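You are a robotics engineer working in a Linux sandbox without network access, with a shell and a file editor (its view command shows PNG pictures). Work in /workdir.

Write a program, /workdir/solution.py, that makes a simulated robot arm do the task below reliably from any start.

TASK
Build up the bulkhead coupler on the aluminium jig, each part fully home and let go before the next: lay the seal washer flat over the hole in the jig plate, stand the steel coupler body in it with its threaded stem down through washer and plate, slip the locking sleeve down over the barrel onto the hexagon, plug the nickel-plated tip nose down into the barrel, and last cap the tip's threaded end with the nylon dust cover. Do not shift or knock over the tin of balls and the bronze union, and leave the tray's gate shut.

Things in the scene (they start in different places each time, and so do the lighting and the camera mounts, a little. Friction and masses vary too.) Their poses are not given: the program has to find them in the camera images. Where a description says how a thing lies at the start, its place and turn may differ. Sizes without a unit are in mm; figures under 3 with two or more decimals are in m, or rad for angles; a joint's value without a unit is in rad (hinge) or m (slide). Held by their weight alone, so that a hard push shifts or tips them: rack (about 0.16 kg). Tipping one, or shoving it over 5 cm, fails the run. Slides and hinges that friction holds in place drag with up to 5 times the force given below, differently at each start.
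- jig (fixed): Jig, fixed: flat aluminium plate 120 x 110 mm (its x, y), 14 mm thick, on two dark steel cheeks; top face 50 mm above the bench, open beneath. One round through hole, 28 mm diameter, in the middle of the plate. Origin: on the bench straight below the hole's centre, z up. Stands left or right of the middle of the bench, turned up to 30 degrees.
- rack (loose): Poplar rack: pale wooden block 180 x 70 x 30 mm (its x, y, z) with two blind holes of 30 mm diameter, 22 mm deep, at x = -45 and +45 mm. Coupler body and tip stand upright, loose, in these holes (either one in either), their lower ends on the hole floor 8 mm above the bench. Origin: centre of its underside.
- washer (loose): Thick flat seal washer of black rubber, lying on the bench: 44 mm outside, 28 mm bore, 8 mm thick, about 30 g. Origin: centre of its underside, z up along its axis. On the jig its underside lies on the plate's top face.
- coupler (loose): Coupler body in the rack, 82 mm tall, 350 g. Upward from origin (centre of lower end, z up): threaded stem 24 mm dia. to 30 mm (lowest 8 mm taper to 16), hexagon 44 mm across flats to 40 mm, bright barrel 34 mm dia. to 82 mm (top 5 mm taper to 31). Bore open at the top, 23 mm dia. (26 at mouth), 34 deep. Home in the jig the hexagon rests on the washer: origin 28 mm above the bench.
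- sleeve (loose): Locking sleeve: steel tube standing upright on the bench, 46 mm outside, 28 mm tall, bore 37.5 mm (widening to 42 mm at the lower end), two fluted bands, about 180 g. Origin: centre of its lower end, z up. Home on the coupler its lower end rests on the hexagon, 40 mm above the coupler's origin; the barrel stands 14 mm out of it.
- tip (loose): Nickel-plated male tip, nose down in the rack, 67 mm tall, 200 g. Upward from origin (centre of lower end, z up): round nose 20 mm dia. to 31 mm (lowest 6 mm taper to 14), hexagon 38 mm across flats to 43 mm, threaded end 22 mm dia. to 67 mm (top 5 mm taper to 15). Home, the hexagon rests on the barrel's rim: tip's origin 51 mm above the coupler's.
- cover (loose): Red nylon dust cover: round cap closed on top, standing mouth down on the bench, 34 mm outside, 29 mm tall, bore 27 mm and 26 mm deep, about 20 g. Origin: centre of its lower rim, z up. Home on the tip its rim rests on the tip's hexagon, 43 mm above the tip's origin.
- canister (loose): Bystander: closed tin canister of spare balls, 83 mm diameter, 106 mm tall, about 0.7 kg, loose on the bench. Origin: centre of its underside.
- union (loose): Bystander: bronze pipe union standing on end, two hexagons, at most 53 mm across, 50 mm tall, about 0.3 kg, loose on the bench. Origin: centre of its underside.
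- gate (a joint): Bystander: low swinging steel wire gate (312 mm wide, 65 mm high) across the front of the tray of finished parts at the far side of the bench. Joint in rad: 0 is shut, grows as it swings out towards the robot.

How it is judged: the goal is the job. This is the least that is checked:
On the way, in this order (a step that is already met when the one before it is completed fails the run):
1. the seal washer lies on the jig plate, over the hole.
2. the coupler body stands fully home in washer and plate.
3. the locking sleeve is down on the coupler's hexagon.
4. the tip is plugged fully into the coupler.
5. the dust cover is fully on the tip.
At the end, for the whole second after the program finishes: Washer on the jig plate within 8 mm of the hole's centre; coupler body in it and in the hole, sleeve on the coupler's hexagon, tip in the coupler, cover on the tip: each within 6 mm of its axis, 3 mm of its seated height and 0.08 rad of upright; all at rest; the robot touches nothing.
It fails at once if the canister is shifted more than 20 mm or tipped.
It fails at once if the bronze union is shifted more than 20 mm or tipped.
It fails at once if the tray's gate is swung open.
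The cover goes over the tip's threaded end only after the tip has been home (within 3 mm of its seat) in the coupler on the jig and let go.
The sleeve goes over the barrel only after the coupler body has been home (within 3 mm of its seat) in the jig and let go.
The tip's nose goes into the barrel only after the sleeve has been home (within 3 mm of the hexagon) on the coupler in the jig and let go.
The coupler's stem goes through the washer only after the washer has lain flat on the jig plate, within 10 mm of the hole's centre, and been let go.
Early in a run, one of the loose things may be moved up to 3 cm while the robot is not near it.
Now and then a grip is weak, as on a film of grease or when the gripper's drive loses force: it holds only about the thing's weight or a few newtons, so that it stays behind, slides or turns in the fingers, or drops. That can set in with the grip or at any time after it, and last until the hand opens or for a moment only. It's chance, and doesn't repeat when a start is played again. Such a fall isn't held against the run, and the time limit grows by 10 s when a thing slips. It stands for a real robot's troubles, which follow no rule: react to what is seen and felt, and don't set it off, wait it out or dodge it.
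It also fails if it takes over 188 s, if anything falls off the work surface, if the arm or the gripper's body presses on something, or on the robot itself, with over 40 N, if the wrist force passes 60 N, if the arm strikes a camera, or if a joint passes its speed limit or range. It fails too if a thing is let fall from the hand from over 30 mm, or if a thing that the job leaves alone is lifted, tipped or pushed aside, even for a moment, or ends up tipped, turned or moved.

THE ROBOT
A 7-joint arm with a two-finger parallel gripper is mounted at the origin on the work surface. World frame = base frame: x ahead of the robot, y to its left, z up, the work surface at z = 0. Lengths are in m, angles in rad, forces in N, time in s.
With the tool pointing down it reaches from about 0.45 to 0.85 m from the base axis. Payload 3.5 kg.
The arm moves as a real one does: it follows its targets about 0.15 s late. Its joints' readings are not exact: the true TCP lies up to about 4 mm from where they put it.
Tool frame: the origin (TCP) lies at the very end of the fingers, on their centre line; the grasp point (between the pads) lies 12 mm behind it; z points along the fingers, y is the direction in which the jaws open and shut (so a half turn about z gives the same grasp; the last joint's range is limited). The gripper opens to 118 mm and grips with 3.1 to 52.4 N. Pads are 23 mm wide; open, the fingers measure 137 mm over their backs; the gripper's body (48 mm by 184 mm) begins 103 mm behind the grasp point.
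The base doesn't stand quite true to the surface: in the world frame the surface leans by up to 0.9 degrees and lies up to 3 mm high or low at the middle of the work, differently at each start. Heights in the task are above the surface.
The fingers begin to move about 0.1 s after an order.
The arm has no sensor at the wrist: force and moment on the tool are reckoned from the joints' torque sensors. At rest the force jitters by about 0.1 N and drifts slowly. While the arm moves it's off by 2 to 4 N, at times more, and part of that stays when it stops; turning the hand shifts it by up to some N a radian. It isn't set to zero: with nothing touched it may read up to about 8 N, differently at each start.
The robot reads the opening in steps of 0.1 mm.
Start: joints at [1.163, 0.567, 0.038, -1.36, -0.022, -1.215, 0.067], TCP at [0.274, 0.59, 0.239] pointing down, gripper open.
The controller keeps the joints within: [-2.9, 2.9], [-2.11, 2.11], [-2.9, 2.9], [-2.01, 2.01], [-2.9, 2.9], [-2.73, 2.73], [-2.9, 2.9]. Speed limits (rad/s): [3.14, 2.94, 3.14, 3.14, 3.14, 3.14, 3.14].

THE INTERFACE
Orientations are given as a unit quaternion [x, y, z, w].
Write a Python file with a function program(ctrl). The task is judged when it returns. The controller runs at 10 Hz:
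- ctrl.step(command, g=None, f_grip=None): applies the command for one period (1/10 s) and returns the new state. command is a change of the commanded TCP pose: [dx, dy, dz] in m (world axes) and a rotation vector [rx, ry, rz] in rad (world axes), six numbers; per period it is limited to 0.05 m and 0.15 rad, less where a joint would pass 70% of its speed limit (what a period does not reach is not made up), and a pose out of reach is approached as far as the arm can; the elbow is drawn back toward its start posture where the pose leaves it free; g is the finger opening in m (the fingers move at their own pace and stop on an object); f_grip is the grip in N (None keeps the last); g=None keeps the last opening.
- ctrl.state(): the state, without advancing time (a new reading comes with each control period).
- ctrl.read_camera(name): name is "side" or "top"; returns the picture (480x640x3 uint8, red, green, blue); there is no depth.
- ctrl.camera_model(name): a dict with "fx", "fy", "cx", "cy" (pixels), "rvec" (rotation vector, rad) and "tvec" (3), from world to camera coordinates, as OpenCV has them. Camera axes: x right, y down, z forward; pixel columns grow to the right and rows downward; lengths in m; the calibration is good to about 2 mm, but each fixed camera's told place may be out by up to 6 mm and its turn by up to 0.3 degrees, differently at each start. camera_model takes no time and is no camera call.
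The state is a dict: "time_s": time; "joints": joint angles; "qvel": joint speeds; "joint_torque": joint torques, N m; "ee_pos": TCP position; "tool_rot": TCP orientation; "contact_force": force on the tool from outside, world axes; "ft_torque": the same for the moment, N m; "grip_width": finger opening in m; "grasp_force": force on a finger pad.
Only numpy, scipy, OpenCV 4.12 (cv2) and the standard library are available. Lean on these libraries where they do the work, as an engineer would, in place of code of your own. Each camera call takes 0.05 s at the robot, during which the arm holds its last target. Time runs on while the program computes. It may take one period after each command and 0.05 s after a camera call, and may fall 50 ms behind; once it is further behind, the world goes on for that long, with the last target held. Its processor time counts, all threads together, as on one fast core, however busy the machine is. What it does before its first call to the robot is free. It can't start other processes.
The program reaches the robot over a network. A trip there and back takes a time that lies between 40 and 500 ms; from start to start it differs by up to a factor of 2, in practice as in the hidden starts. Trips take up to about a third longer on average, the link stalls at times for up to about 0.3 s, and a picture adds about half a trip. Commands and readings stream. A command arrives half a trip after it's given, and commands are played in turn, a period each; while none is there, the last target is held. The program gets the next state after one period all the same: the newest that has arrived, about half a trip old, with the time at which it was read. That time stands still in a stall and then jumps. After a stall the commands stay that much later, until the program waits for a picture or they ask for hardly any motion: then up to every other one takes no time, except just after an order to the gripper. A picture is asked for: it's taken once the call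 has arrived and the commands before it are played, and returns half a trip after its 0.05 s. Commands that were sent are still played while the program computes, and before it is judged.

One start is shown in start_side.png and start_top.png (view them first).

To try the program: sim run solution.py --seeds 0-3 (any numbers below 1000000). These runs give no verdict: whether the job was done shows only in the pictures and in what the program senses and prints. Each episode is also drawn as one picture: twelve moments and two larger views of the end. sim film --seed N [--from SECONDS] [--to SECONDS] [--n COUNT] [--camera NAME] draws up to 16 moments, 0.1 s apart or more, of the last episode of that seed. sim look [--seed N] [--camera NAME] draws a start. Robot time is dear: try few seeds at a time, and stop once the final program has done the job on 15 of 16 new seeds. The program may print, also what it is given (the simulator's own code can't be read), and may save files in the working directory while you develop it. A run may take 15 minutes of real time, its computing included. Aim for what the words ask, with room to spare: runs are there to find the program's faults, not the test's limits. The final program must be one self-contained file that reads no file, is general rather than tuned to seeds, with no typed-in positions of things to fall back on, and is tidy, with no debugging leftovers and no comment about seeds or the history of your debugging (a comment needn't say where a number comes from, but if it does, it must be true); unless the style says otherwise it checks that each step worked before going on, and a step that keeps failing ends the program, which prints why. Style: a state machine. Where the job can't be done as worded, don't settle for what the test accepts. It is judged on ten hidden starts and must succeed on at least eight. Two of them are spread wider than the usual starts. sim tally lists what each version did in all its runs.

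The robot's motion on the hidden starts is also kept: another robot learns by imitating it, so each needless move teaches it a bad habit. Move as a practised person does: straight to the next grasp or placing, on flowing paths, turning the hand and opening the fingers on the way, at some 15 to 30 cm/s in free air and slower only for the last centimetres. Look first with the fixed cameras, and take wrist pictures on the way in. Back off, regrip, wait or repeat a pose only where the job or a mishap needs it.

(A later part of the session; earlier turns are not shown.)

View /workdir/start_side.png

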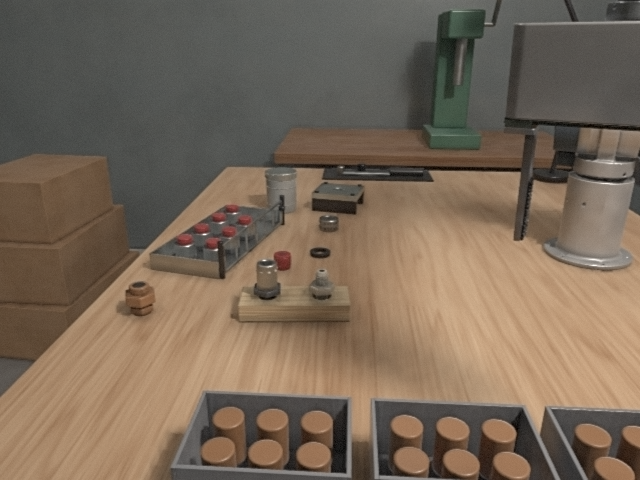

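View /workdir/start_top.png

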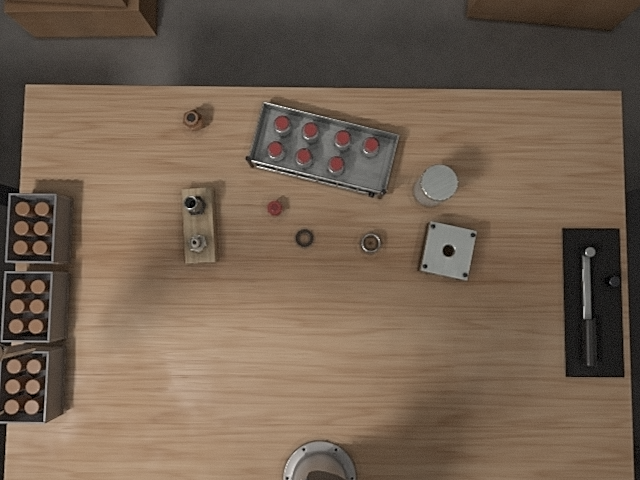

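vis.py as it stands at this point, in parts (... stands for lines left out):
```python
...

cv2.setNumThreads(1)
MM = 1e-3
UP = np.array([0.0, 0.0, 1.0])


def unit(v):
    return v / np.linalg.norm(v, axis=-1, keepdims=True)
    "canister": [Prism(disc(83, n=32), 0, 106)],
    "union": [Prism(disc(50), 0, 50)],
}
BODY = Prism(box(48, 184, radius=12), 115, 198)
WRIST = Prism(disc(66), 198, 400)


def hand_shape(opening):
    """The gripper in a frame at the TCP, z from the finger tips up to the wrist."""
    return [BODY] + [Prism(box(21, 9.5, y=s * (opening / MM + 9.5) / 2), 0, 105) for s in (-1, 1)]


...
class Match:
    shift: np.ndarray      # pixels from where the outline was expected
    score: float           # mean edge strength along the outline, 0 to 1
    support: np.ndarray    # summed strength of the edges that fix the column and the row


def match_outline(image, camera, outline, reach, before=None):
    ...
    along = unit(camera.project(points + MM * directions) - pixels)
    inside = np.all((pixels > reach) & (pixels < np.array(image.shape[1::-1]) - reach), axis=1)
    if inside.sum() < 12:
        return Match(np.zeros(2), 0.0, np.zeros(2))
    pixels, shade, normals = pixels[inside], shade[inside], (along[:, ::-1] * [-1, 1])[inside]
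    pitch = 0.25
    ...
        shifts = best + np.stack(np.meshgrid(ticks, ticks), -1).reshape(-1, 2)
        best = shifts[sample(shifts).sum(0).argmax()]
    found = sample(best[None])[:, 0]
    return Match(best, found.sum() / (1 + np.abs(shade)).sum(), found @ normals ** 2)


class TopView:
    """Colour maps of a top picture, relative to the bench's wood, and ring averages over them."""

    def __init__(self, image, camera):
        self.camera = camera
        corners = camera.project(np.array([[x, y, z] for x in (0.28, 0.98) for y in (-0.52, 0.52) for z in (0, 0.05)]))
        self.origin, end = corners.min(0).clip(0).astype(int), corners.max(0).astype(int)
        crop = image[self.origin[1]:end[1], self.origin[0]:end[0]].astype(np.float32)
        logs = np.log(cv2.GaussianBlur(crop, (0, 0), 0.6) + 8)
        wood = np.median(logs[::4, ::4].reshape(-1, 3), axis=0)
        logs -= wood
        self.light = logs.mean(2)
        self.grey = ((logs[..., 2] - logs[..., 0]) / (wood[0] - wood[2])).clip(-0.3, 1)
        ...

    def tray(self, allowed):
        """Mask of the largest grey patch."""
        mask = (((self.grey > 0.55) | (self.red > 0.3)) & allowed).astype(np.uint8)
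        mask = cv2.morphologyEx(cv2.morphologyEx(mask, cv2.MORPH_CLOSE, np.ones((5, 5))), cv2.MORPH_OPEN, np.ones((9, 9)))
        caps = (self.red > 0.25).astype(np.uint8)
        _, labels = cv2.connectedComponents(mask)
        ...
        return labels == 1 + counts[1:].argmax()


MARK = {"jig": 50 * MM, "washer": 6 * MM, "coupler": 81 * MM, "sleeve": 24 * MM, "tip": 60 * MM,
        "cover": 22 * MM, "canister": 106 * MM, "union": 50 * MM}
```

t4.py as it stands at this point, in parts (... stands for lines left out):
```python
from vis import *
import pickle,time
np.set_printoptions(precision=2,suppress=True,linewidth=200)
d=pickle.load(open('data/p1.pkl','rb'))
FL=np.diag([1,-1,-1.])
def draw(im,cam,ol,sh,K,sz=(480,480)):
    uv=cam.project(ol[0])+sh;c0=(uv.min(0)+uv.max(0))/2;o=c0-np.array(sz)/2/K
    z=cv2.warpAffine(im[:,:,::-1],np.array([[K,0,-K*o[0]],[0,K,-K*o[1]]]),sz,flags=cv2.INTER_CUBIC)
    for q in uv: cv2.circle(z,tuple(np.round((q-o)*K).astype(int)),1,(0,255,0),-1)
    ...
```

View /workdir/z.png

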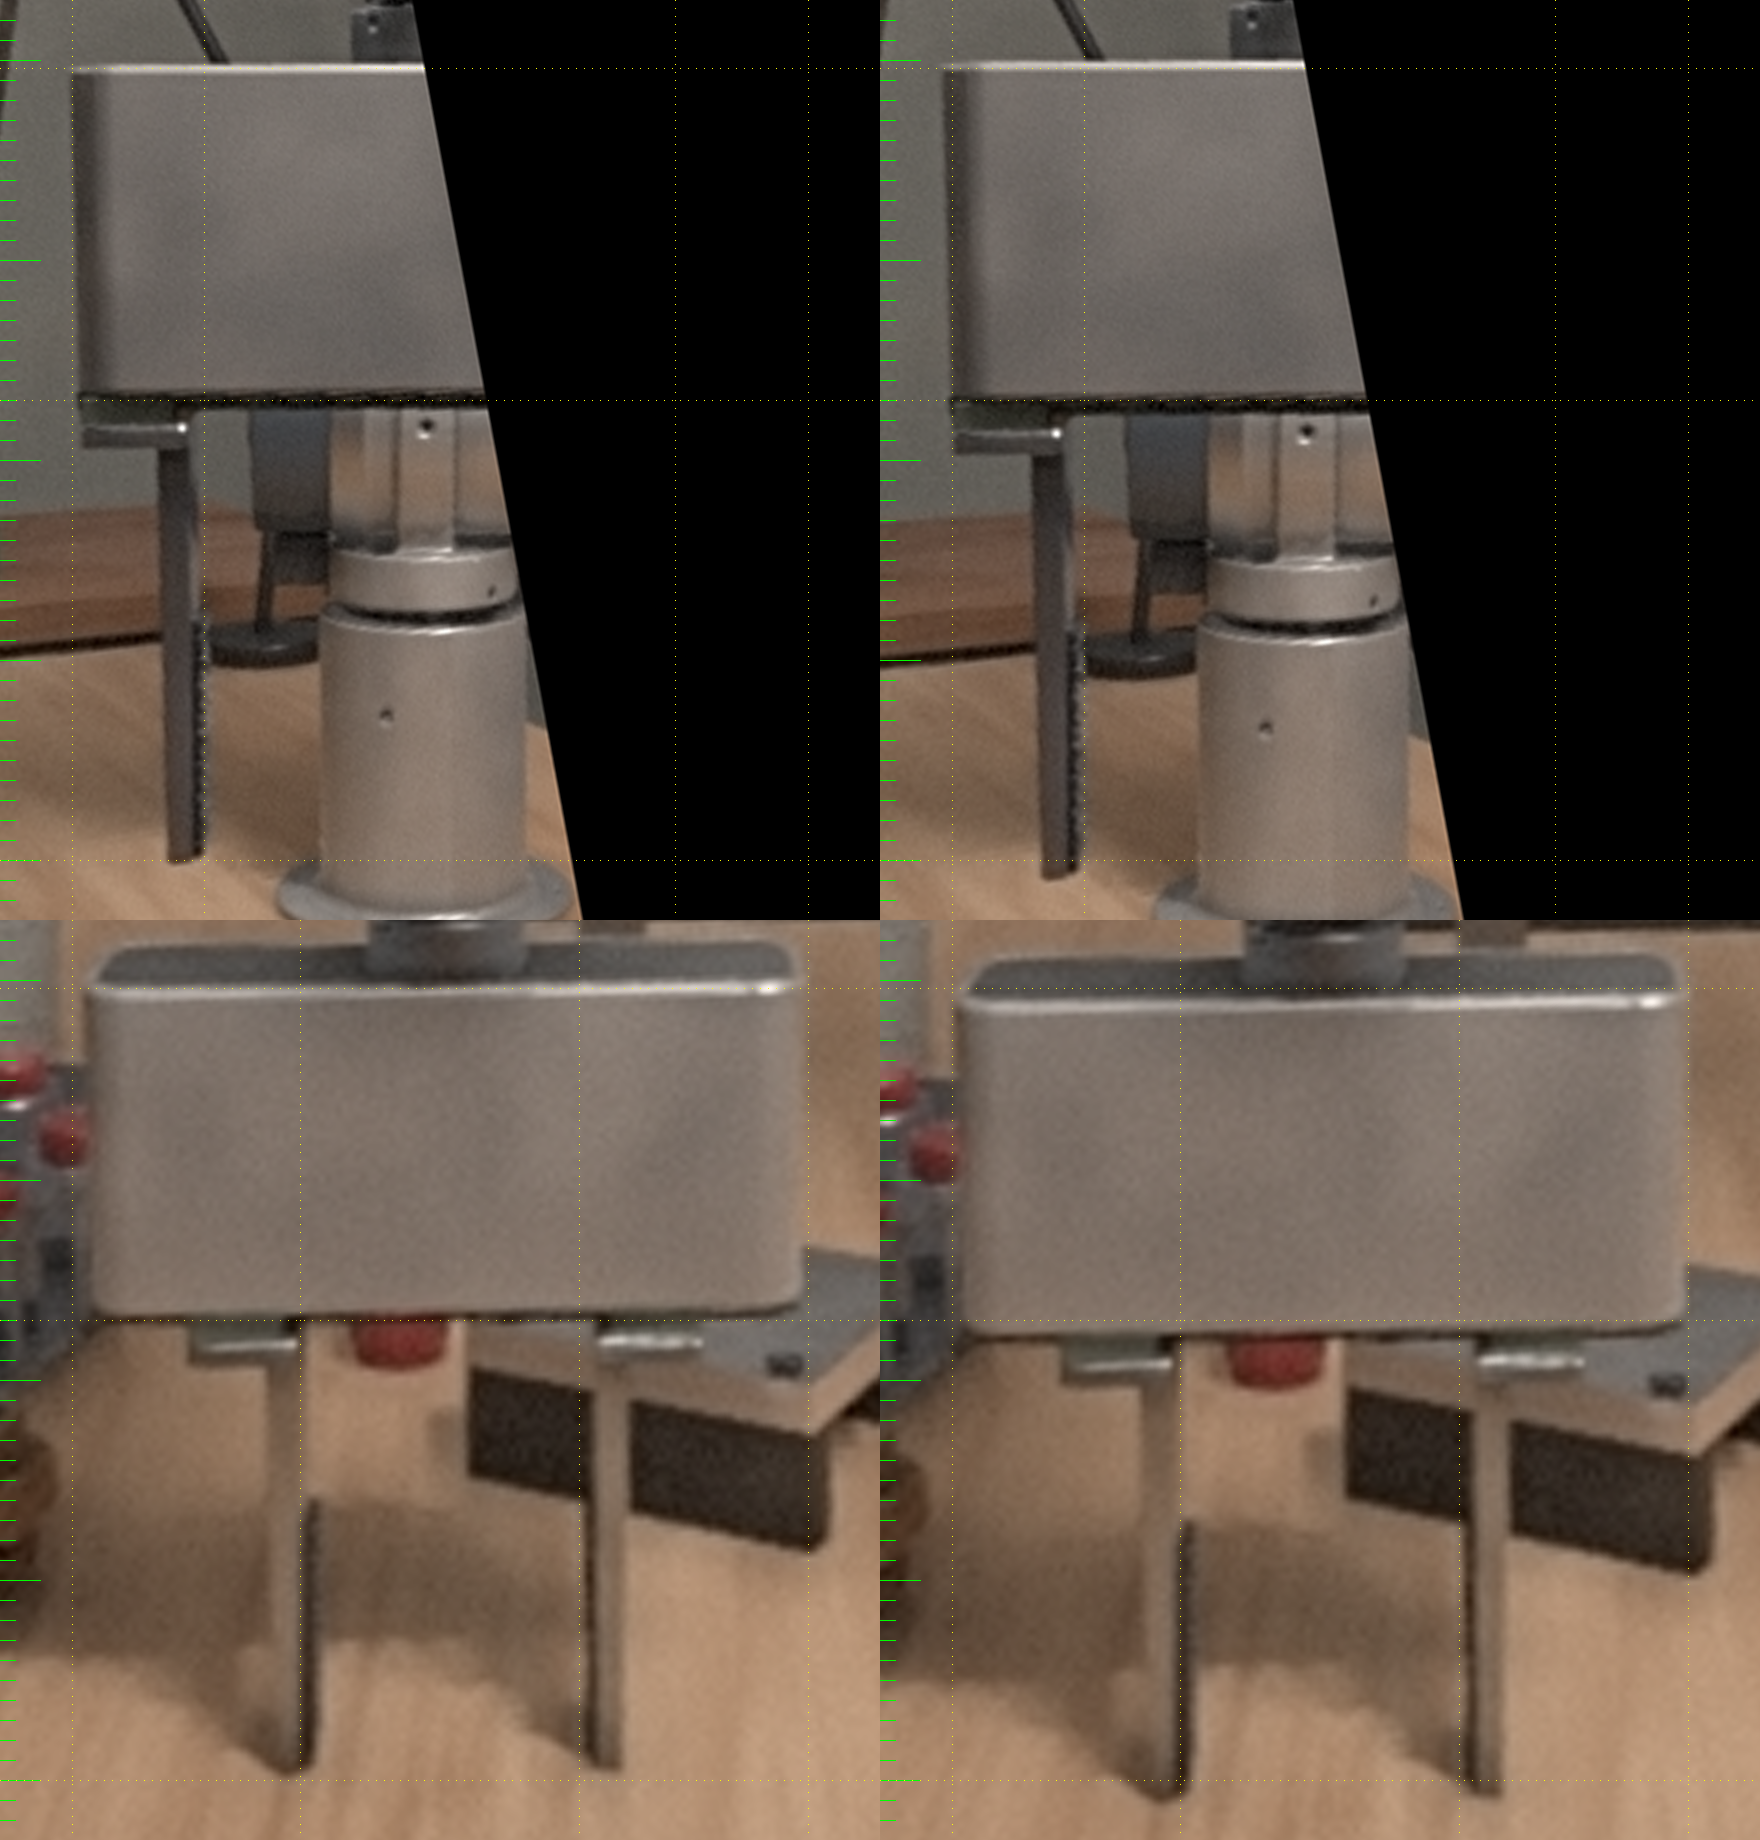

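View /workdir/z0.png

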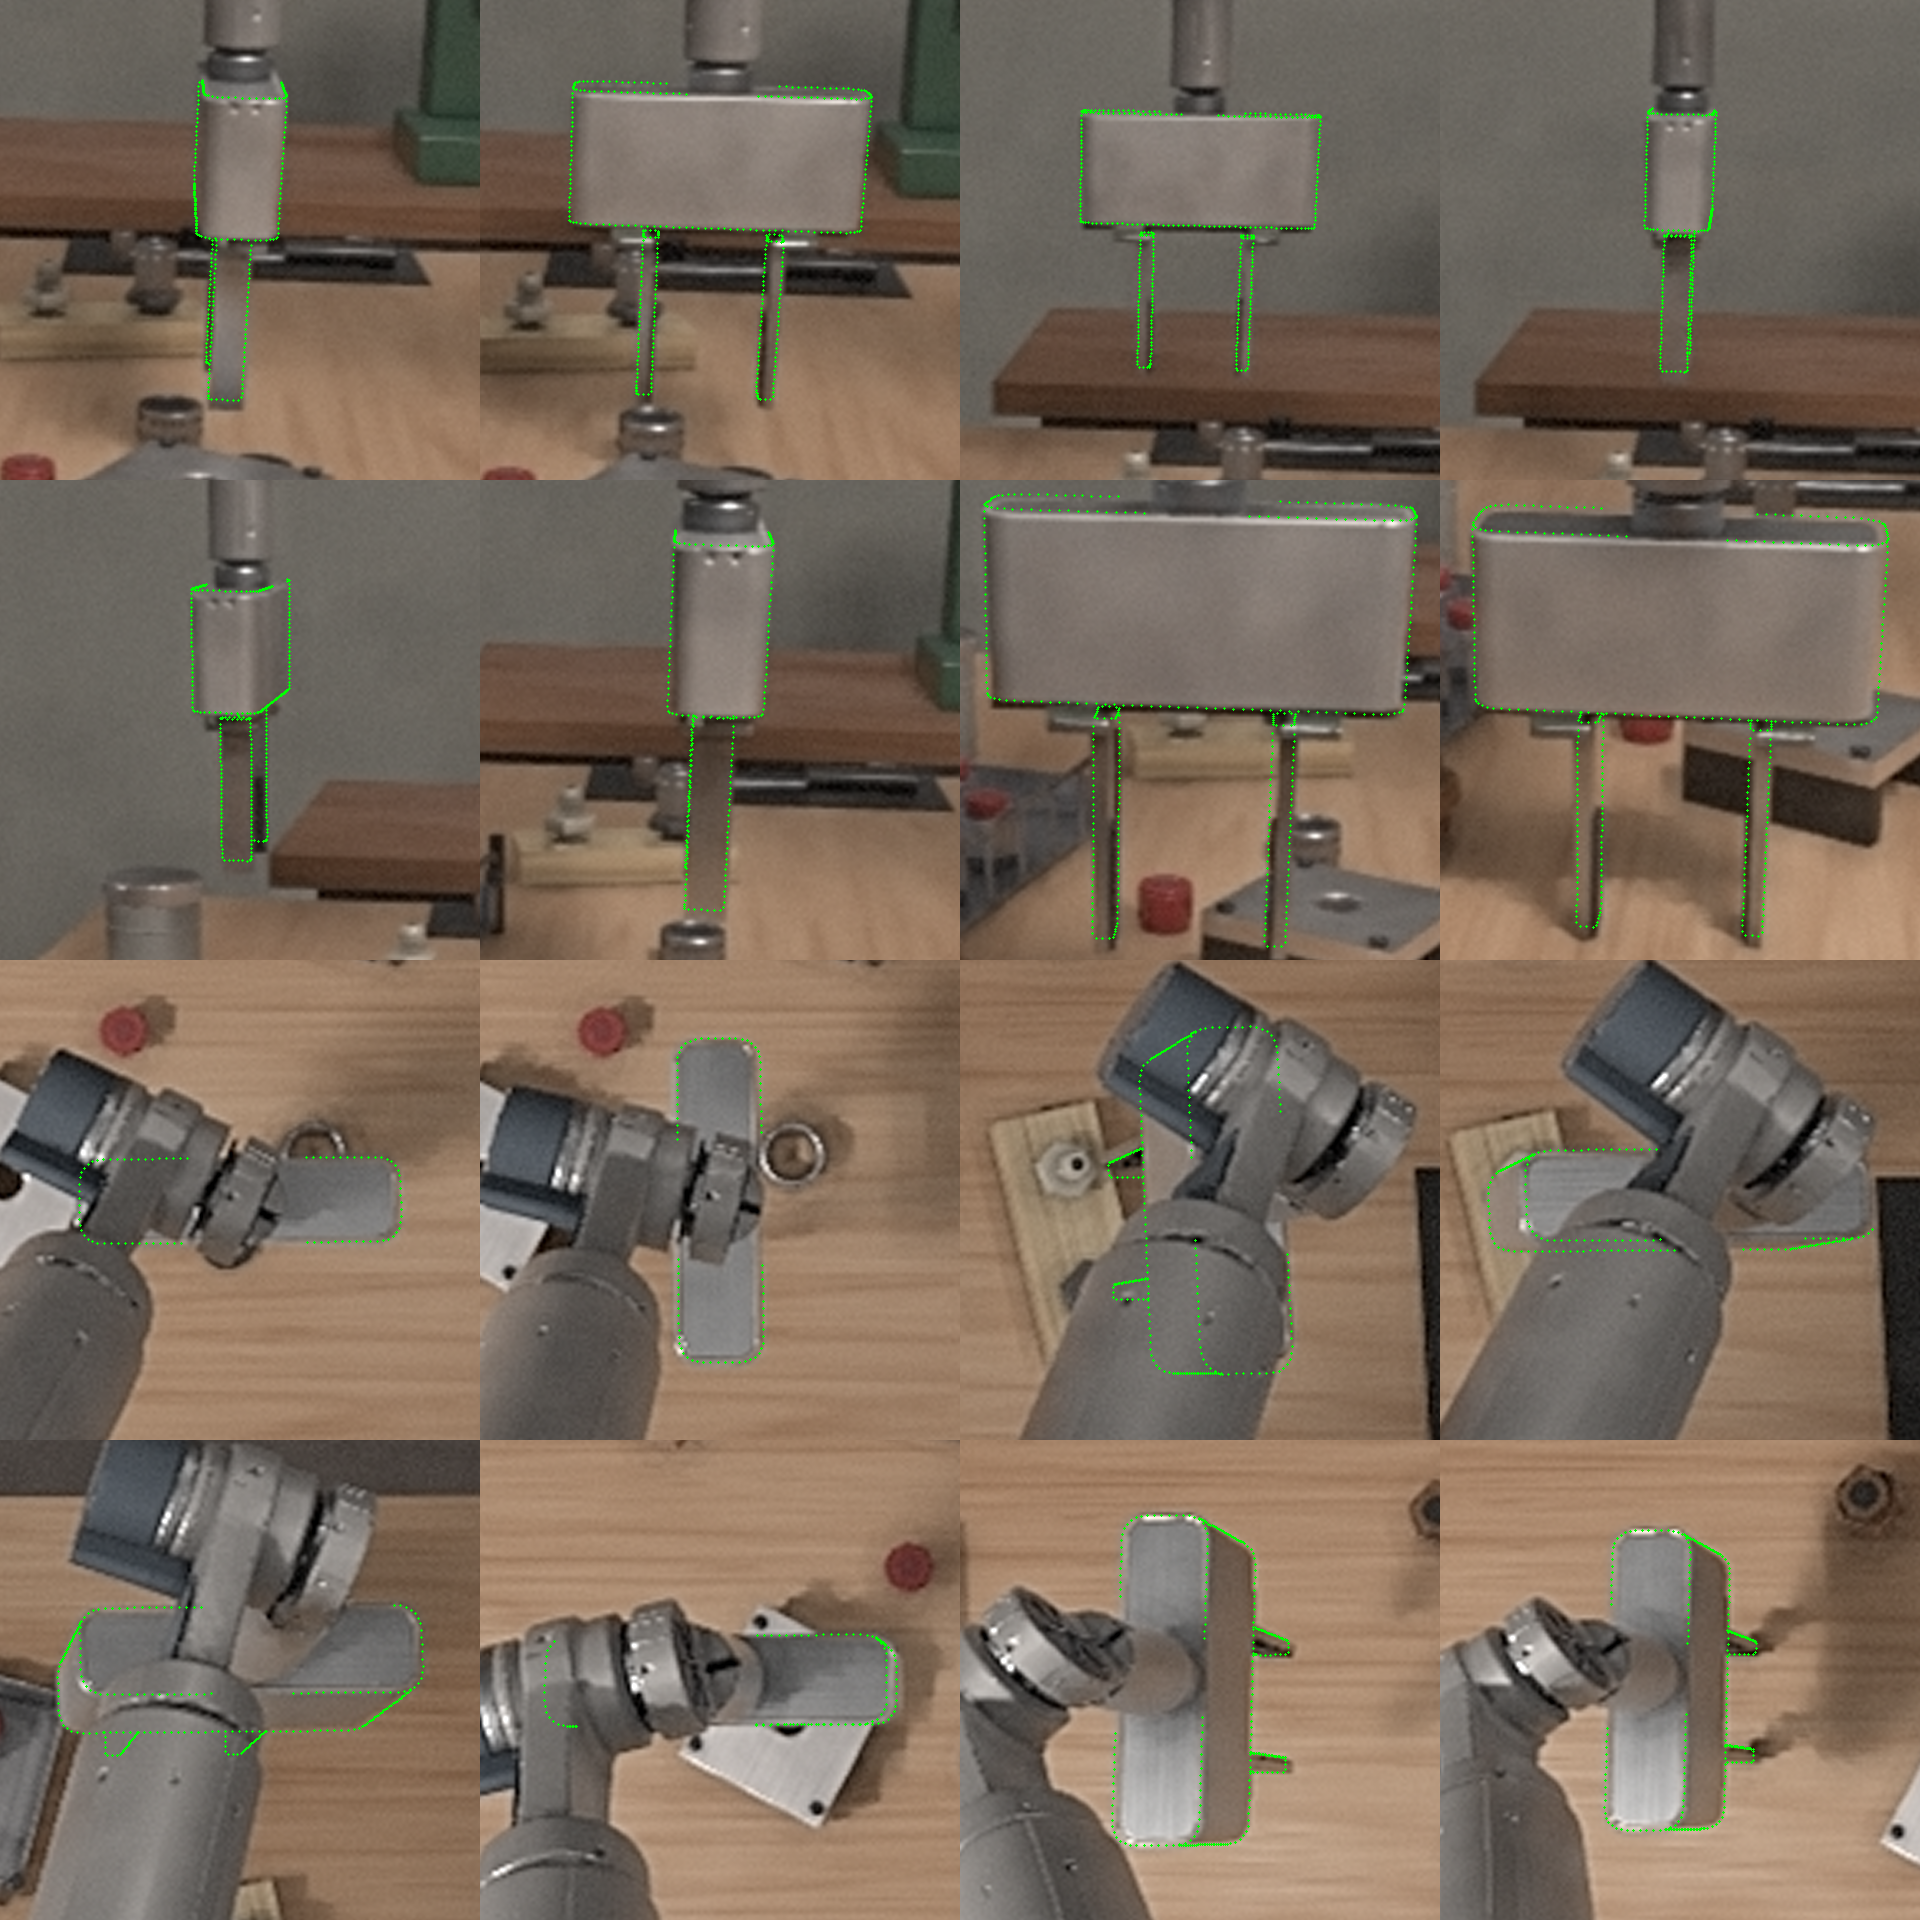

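```bash
cd /workdir; python3 - <<'E'
s=open('vis.py').read()
s=s[:s.index('MARK = {"jig"')]
s=s.replace('BODY = Prism(box(48, 184, radius=12), 115, 198)\nWRIST = Prism(disc(66), 198, 400)','''# Height above a thing's origin of the feature by which the top camera finds it.
MARK = {"jig": 50 * MM, "washer": 6 * MM, "coupler": 81 * MM, "sleeve": 24 * MM, "tip": 60 * MM,
        "cover": 22 * MM, "canister": 106 * MM, "union": 50 * MM}
BODY = Prism(box(47, 182, radius=12), 121.5, 203)
WRIST = Prism(disc(60), 203, 400)''')
s=s.replace('''def hand_shape(opening):
    """The gripper in a frame at the TCP, z from the finger tips up to the wrist."""
    return [BODY] + [Prism(box(21, 9.5, y=s * (opening / MM + 9.5) / 2), 0, 105) for s in (-1, 1)]''','''def fingers(opening):
    """The padded ends of the fingers; like BODY and WRIST, with z from the TCP up to the wrist."""
    return [Prism(box(21, 9, y=s * (opening / MM + 9) / 2), 0, 62) for s in (-1, 1)]''')
s=s.replace("for x in (0.28, 0.98) for y in (-0.52, 0.52)","for x in (0.24, 1.0) for y in (-0.54, 0.54)")
s=s.replace("(self.grey > 0.55) | (self.red > 0.3)","(self.grey > 0.45) | (self.red > 0.15)").replace("cv2.MORPH_CLOSE, np.ones((5, 5))","cv2.MORPH_CLOSE, np.ones((7, 7))")
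s=s.replace('''    def __init__(self, image, camera):
        self.camera = camera
        corners = camera.project(np.array([[x, y, z] for x in (0.24, 1.0) for y in (-0.54, 0.54) for z in (0, 0.05)]))
        self.origin, end = corners.min(0).clip(0).astype(int), corners.max(0).astype(int)
''','''    def __init__(self, image, camera, around=None, reach=0.1):
        self.camera = camera
        whole = np.array([[0.24, -0.54, 0.03], [1.0, 0.54, 0.03]])
        corners = camera.project(whole if around is None else around + [[-reach, -reach, 0], [reach, reach, 0]])
        self.origin, end = corners.min(0).clip(0).astype(int), corners.max(0).astype(int)
''')
s=s.replace('''        wood = np.median(logs[::4, ::4].reshape(-1, 3), axis=0)
''','''        sample = image[120:400:6, 100:540:6].reshape(-1, 3).astype(np.float32)
        wood = np.log(np.median(sample[sample[:, 0] > 1.25 * sample[:, 2]], axis=0) + 8).astype(np.float32)
''')
open('vis.py','w').write(s)
E
cat > scene.py <<'E'

# ---------------------------------------------------------------- scene

class Calibration:
    """Both cameras and the bench's plane in the frame that the arm reports.

    Fitted to sightings of the hand, to things seen by both cameras, and to heights found by touch."""

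    # turn, place and focal length of each camera; bench height and slopes; lean of the hand
    PRIOR = np.r_[[0.003] * 3, [0.004] * 3, 0.002, [0.003] * 3, [0.004] * 3, 0.002, 0.003, 0.009, 0.009, 0.004, 0.004]

    def __init__(self, models):
        self.models = models
        self.hand = {"top": np.empty((0, 10)), "side": np.empty((0, 10))}   # TCP, lever, pixel, spread
        self.pairs = np.empty((0, 7))                                       # top pixel, height, side pixel, spread
        self.touches = np.empty((0, 3))
        self.adopt(np.zeros(len(self.PRIOR)))

    def adopt(self, x):
        self.x, p = x, x * self.PRIOR
        self.cameras = {"top": Camera(self.models["top"], p[:7]), "side": Camera(self.models["side"], p[7:14])}
        self.bench = np.array([p[14] - 0.55 * p[15], p[15], p[16]])
        self.normal = unit(np.array([-p[15], -p[16], 1]))
        self.lean = p[17:19]

    def height(self, points):
        """Height of points above the bench."""
        return points[..., 2] - self.bench[0] - points[..., :2] @ self.bench[1:]

    def hand_lean(self, tcp):
        """Rotation vector by which the hand leans off its reported orientation."""
        radial = unit(tcp * [1, 1, 0])
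        return self.lean[0] * radial + self.lean[1] * np.cross(UP, radial)

    def residuals(self, x):
        self.adopt(x)
        parts = [x, self.height(self.touches) / MM]
        for name, rows in self.hand.items():
            points = rows[:, :3] + rows[:, 3:6] + np.cross(self.hand_lean(rows[:, :3]), rows[:, 3:6])
            parts.append((self.cameras[name].project(points) - rows[:, 6:8]) / rows[:, 8:])
        points = self.cameras["top"].lift(self.pairs[:, :2], self.pairs[:, 2], self.bench)
        parts.append((self.cameras["side"].project(points) - self.pairs[:, 3:5]) / self.pairs[:, 5:])
        return np.concatenate([part.ravel() for part in parts])

    def solve(self):
        self.adopt(least_squares(self.residuals, self.x.copy(), loss="soft_l1", f_scale=1.5, ftol=1e-3, max_nfev=12).x)


@dataclass
class Thing:
    name: str
    pixel: np.ndarray      # of its mark in the top picture
    base: float            # height of its origin above the bench
    likeness: float
    yaw: float = 0.0
    score: float = 0.0


class Scene:
    """Where everything is, kept up to date from the two cameras."""

    LEAST_LIKENESS = {"jig": 0.5, "canister": 0.2, "cover": 0.13, "coupler": 0.45, "tip": 0.4,
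                      "sleeve": 0.14, "washer": 0.22, "union": 0.2}

    def __init__(self, models):
        self.cal = Calibration(models)
        self.things = {}
        self.first = {}
        self.rack = self.tray = None

    def position(self, name):
        thing = self.things[name]
        mark = self.cal.cameras["top"].lift(thing.pixel, thing.base + MARK[name], self.cal.bench)
        return mark - self.cal.normal * MARK[name]

    def solid(self, name, pos=None):
        """The named thing as a solid, where it stands or at pos."""
        level = Rotation.from_rotvec(np.cross(UP, self.cal.normal)).as_matrix()
        if name == "rack":
            return Solid(SHAPES[name], self.rack[0], level @ turn(self.rack[1]))
        return Solid(SHAPES[name], self.position(name) if pos is None else pos, level @ turn(self.things[name].yaw))

    def match(self, view, image, solid, reach, others=(), before=None):
        camera = self.cal.cameras[view]
        return match_outline(image, camera, solid.outline(camera.eye, others), reach, before)

    def refine(self, name, image):
        """Move a thing to where its outline fits the top picture."""
        thing = self.things[name]
        match = self.match("top", image, self.solid(name), 4 if name in ("coupler", "tip") else 2.5)
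        thing.pixel, thing.score = thing.pixel + match.shift, match.score

    def survey(self, top, side):
        """Find everything in the first pictures. Returns the name of a thing that is missing, if any."""
        self.first = {"top": top, "side": side}
        view = TopView(top, self.cal.cameras["top"])
        rows, columns = np.indices(view.grey.shape)
        ground = view.camera.lift(np.dstack([columns, rows]) + view.origin, 0.03, self.cal.bench)
        free = (ground[..., 0] > 0.26) & (ground[..., 0] < 0.96) & (np.abs(ground[..., 1]) < 0.5)
        for name, radius in (("jig", 0.085), ("canister", 0.05), ("cover", 0.035), ("coupler", 0.04),
                             ("tip", 0.04), ("sleeve", 0.04), ("washer", 0.04), ("union", 0.03)):
            allowed = free
            if name == "cover":
                tray = view.tray(free)
                self.tray = ground[tray][::7]
                allowed = free = free & ~cv2.dilate(tray.astype(np.uint8), np.ones((11, 11))).astype(bool)
            if name == "tip":
                allowed = free & (np.abs(view.distance(self.position("coupler") + UP * MARK[name]) - 0.09) < 0.02)
            pixel, likeness = view.find(name, allowed)
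            if likeness < self.LEAST_LIKENESS[name]:
                return name
            self.things[name] = Thing(name, pixel, 8 * MM if name in ("coupler", "tip") else 0.0, likeness)
            away = view.distance(self.position(name) + UP * MARK[name])
            free = free & (away > radius)
            if name == "jig":
                self.turn_jig(top, ground[(away < 0.085) & (view.grey > 0.6)])
            self.refine(name, top)
        self.place_rack()
        self.pair_up(side)
        return None

    def turn_jig(self, top, plate):
        jig = self.things["jig"]
        guess = np.radians((cv2.minAreaRect(plate[:, :2].astype(np.float32))[2] + 45) % 90 - 45)
        yaws, scores = guess + np.radians([-3, -1.5, 0, 1.5, 3]), []
        for jig.yaw in yaws:
            scores.append(self.match("top", top, self.solid("jig"), 2).score)
        jig.yaw = np.average(yaws, weights=(np.array(scores) / max(scores)) ** 20)

    def place_rack(self):
        ends = np.array([self.position("coupler"), self.position("tip")])
        self.rack = (ends.mean(0) - UP * 8 * MM, np.arctan2(*(ends[0] - ends[1])[1::-1]))

    def pair_up(self, side):
        """Tie the cameras and the bench together through the things that both cameras see."""
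        for names, reach in ((["jig"], 10), (["washer", "cover", "sleeve", "coupler", "tip", "canister"], 4)):
            solids = {name: self.solid(name) for name in [*self.things, "rack"]}
            for name in names:
                match = self.match("side", side, solids[name], reach, [s for n, s in solids.items() if n != name])
                if match.score > 0.25:
                    thing = self.things[name]
                    seen = self.cal.cameras["side"].project(solids[name].pos + self.cal.normal * MARK[name]) + match.shift
                    self.cal.pairs = np.vstack([self.cal.pairs, np.r_[thing.pixel, thing.base + MARK[name], seen, match.spread]])
            self.cal.solve()

    def hand_solids(self, state):
        rot = Rotation.from_rotvec(self.cal.hand_lean(state["ee_pos"])) * Rotation.from_quat(state["tool_rot"]) * DOWN
        return [Solid(prisms, state["ee_pos"], rot.as_matrix()) for prisms in ([BODY], fingers(state["grip_width"]), [WRIST])]

    def sight_hand(self, view, image, state, with_fingers=False):
        """Add the hand's place in a picture to the calibration, if it shows well."""
        body, pads, wrist = self.hand_solids(state)
        camera, known = self.cal.cameras[view], len(self.cal.hand[view]) > 0
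        hiders = [self.solid(name) for name in ("jig", "canister")] if view == "side" else [wrist]
        for solid, lever in ((body, 0.16 if view == "side" else 0.2), (pads, 0.03))[:1 + with_fingers]:
            match = self.match(view, image, solid, 3 if known else 10, hiders, self.first[view])
            if match.score < (0.36 if view == "top" else 0.25):
                return
            seen = camera.project(solid.pos + solid.rot[:, 2] * lever) + match.shift
            arm = (Rotation.from_quat(state["tool_rot"]) * DOWN).apply(UP * lever)
            self.cal.hand[view] = np.vstack([self.cal.hand[view], np.r_[solid.pos, arm, seen, match.spread]])
            if not known:
                self.cal.solve()
                return self.sight_hand(view, image, state, with_fingers) if with_fingers else None

    def track(self, top, name, reach=0.04):
        """Look for a thing near its last place. Returns whether it was seen."""
        old = self.things[name]
        mark = self.position(name) + UP * MARK[name]
        view = TopView(top, self.cal.cameras["top"], mark, reach + 0.06)
        pixel, likeness = view.find(name, view.distance(mark) < reach)
        if likeness < 0.7 * old.likeness:
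            return False
        self.things[name] = new = Thing(name, pixel, old.base, old.likeness)
        self.refine(name, top)
        seen = new.score > 0.75 * old.score
        if not seen or np.linalg.norm(new.pixel - old.pixel) < 0.6:
            self.things[name] = old
        new.score = old.score
        return seen
E
python3 - <<'E'
s=open('/workdir/vis.py').read()
s=s.replace('''    support: np.ndarray    # summed strength of the edges that fix the column and the row
''','''    spread: np.ndarray     # uncertainty of the shift in column and row
''').replace("return Match(np.zeros(2), 0.0, np.zeros(2))","return Match(np.zeros(2), 0.0, np.full(2, np.inf))").replace("found @ normals ** 2)","0.25 + 4 / (found @ normals ** 2 + 0.1))")
s=s.replace("UP = np.array([0.0, 0.0, 1.0])\n","UP = np.array([0.0, 0.0, 1.0])\nDOWN = Rotation.from_euler(\"x\", np.pi)\n")
open('/workdir/vis.py','w').write(s)
E
cat vis.py scene.py > vs.py; cat > t6.py <<'E'
from vs import *
import pickle,glob,time
from t4 import draw
np.set_printoptions(precision=2,suppress=True,linewidth=200)
rows=[]
for f in sorted(glob.glob('data/p0*')):
    d=pickle.load(open(f,'rb'));S=Scene({c:d[c+'_m'] for c in('top','side')})
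    t=time.process_time();r=S.survey(d['top'],d['side']);t=time.process_time()-t
    res=S.cal.residuals(S.cal.x)[19:].reshape(-1,2)*S.cal.pairs[:,5:]
    print(r,round(t,2),'bench',(S.cal.x*S.cal.PRIOR)[14:17]*1000,'sc',np.array([t.score for t in S.things.values()]),'rack',np.linalg.norm(S.position('coupler')-S.position('tip')).round(4))
    print('    ',[(int(h*1000),*r.round(1).tolist()) for h,r in zip(S.cal.pairs[:,2],res)])
    if len(rows)<8:
      sol={n:S.solid(n) for n in [*S.things,'rack']}
      for c in('top','side'):
        cam=S.cal.cameras[c];rows.append(np.hstack([draw(d[c],cam,sol[n].outline(cam.eye,[s for k,s in sol.items() if k!=n]),0,2.7 if n=='jig' else 5.5,(260,240)) for n in ('jig','washer','cover','sleeve','coupler','tip','canister') if len(sol[n].outline(cam.eye,[s for k,s in sol.items() if k!=n])[0])or 1]))
cv2.imwrite('z.png',np.vstack(rows))
d=pickle.load(open('data/p1.pkl','rb'));S=Scene(d['m']);S.survey(d['pics'][0]['top'],d['pics'][0]['side'])
for i in (7,2,1,3,4,5,6,8):
    p=d['pics'][i];t=time.process_time()
    S.sight_hand('top',p['top'],p['s']);S.sight_hand('side',p['side'],p['s'],True);S.cal.solve()
    print(i,round(time.process_time()-t,2),S.position('jig')*1000,S.position('coupler')*1000,'touch',S.cal.height(np.array([.55,.32,.0076]))*1000,S.cal.lean*1000,[S.track(p['top'],n) for n in ('washer','sleeve','cover','coupler','tip','union','canister')],S.position('washer')*1000)
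print(S.cal.x);print(S.cal.residuals(S.cal.x)[19:].reshape(-1,2).T,[len(v) for v in S.cal.hand.values()])
E
sed -i 's/from vis import/from vs import/' t4.py; sed -i 's/uv=cam.project(ol\[0\])+sh;/uv=cam.project(ol[0] if len(ol[0]) else np.array([[.5,0,0]]))+sh;/' t4.py; python3 t6.py
```

View /workdir/z.png

```text
None 0.54 bench [ 0.54 -7.69  8.25] sc [0.72 0.47 0.52 0.62 0.51 0.61 0.65 0.38] rack 0.0923
     [(50, -0.2, 0.3), (6, 0.9, -0.8), (22, -0.1, -0.1), (24, 0.3, -0.2), (89, -0.0, 1.9), (68, -0.3, -0.5), (106, 0.1, -0.0)]
None 0.52 bench [  0.88 -17.43  -1.42] sc [0.68 0.39 0.53 0.57 0.52 0.56 0.68 0.39] rack 0.0889
     [(50, -0.1, 0.1), (6, 0.0, -1.8), (22, -0.0, -0.0), (24, 0.3, 0.3), (89, -0.0, -0.2), (68, 0.1, 0.2), (106, -0.1, 0.1)]
None 0.38 bench [-0.13 11.6  -0.42] sc [0.6  0.49 0.49 0.59 0.54 0.58 0.6  0.37] rack 0.0885
     [(50, -0.1, 0.2), (6, 0.2, -1.7), (22, 0.3, 0.4), (89, -0.2, 0.0), (68, 1.0, 0.3), (106, -0.7, -0.4)]
None 0.54 bench [-1.28  8.95 12.49] sc [0.69 0.55 0.56 0.64 0.54 0.57 0.67 0.34] rack 0.0901
     [(50, 0.1, -0.4), (6, -0.4, 0.2), (22, 0.3, 1.7), (24, -0.3, 1.9), (89, 0.1, -0.4), (68, 0.3, -0.6), (106, -0.0, -0.0)]
None 0.52 bench [-0.1   5.61 13.03] sc [0.64 0.5  0.52 0.64 0.47 0.56 0.68 0.34] rack 0.092
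     [(50, -0.0, -0.1), (6, -0.3, -1.7), (22, -0.4, 0.1), (24, 0.3, 0.2), (89, -0.1, -0.1), (68, 1.1, 0.2), (106, 0.1, 0.4)]
None 0.57 bench [ 0.25 -4.99 13.06] sc [0.61 0.41 0.51 0.59 0.5  0.56 0.71 0.34] rack 0.0908
     [(50, -0.3, -0.0), (6, 0.2, -1.7), (22, 0.0, 0.4), (24, 0.3, 0.0), (89, 0.0, 0.1), (68, -0.5, -0.0), (106, 0.1, 0.2)]
None 0.55 bench [ 0.85 -2.56  0.84] sc [0.57 0.42 0.48 0.58 0.51 0.52 0.61 0.35] rack 0.0904
     [(50, 0.4, 0.3), (6, -0.4, -0.6), (22, 0.3, 0.4), (24, -1.8, -0.8), (89, -0.3, 0.2), (68, 0.0, -0.2), (106, 0.3, 0.2)]
None 0.6 bench [-2.39 -5.65 -1.78] sc [0.69 0.42 0.44 0.67 0.52 0.64 0.58 0.35] rack 0.089
     [(50, 0.4, -0.2), (6, -0.2, -0.2), (22, 0.6, 0.3), (24, -0.2, 0.8), (89, 0.0, -0.1), (68, -0.3, -0.1), (106, -0.2, -0.0)]
None 0.6 bench [ 0.45 -0.29 13.79] sc [0.63 0.58 0.51 0.62 0.45 0.64 0.66 0.33] rack 0.0906
     [(50, -0.1, 0.3), (6, 0.4, -1.3), (22, 0.0, -0.1), (24, -0.1, 0.1), (89, -0.0, -0.1), (68, 0.0, 0.1), (106, 0.0, 0.1)]
None 0.57 bench [ 1.32 -5.57  0.73] sc [0.64 0.45 0.45 0.59 0.58 0.64 0.68 0.32] rack 0.0902
     [(50, 0.1, 0.2), (6, -0.6, -0.7), (22, -0.1, -0.3), (24, -0.3, -0.2), (89, 0.3, -0.0), (68, -0.1, 0.9), (106, 0.3, 0.2)]
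None 0.63 bench [-0.77 -6.74  4.36] sc [0.59 0.44 0.39 0.57 0.49 0.48 0.61 0.38] rack 0.0886
     [(50, 0.1, 0.2), (6, -0.3, -0.3), (22, -0.5, -0.1), (24, 0.5, 0.1), (89, 0.1, -0.3), (68, 0.0, 0.3), (106, -0.1, -0.1)]
None 0.62 bench [ 0.78  5.47 -0.4 ] sc [0.61 0.45 0.54 0.62 0.57 0.61 0.7  0.4 ] rack 0.0896
     [(50, -0.1, -0.3), (6, -0.4, -1.3), (22, 0.5, 0.1), (24, 0.1, -0.0), (89, 0.0, 0.1), (68, -0.0, 0.3), (106, 0.1, 0.7)]
7 0.26 [476.02 132.05   5.03] [ 506.09 -337.83    9.22] touch 1.5854894555869725 [0.62 2.36] [np.True_, np.True_, np.True_, np.True_, np.True_, np.True_, np.True_] [441.96 -14.43   4.12]
2 0.05 [476.48 133.73   5.82] [ 506.08 -333.93    9.61] touch 0.713201034430381 [0.2 4.5] [False, np.True_, np.True_, np.True_, np.True_, np.True_, np.True_] [442.54 -12.04   4.82]
1 0.02 [476.46 133.56   5.92] [ 506.17 -333.98    9.57] touch 0.5956320817425138 [0.78 3.5 ] [False, False, np.True_, np.True_, np.True_, np.True_, np.True_] [442.6  -12.19   4.89]
3 0.02 [476.43 133.24   6.14] [ 505.87 -333.83   11.12] touch 0.706933597074351 [1.19 1.77] [np.True_, np.True_, np.True_, False, np.True_, np.True_, np.True_] [442.42 -12.32   5.43]
4 0.03 [476.54 133.34   6.34] [ 505.81 -333.35   12.29] touch 0.6941703293433905 [0.07 1.4 ] [np.True_, np.True_, np.True_, False, False, np.True_, np.True_] [442.42 -12.07   5.83]
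5 0.03 [476.61 133.31   5.88] [ 506.25 -333.84   11.7 ] touch 1.194227334046037 [0.38 2.31] [False, False, np.True_, np.True_, np.True_, np.True_, False] [442.6  -12.28   5.37]
6 0.02 [476.47 133.18   5.95] [ 506.08 -334.15   11.65] touch 1.1309922010678894 [-0.1   2.31] [np.True_, np.True_, np.True_, np.True_, np.True_, np.True_, np.True_] [442.5  -12.46   5.44]
8 0.02 [476.22 133.13   5.33] [ 506.06 -334.43   11.29] touch 1.866790910076791 [0.19 2.09] [np.True_, np.True_, np.True_, np.True_, np.True_, np.True_, np.True_] [442.28 -12.6    4.91]
[-0.11 -0.11  0.66 -1.1   0.16 -1.02  0.29 -1.3  -0.33 -1.07  0.37 -0.33  0.34  0.19  1.48 -0.54  0.45  0.05  0.52]
[[ 0.48 -1.39  0.53  0.02  0.59  0.53  0.21 -0.52 -0.96 -2.23 -0.57  0.21  3.22  6.47 -0.48 -0.51 -1.41 -0.16 -0.03  0.41 -0.65  1.16  0.46  0.53 -0.52 -0.66  1.74]
 [-0.58  0.79  0.45  0.5  -1.   -0.78 -0.85  1.51  0.13  1.05  0.21 -0.75  0.14 -3.43  0.4  -1.61 -0.04  0.32  1.37  0.79  1.17 -2.16 -0.07 -0.48  6.6  -1.21  0.21]] [4, 16]
```

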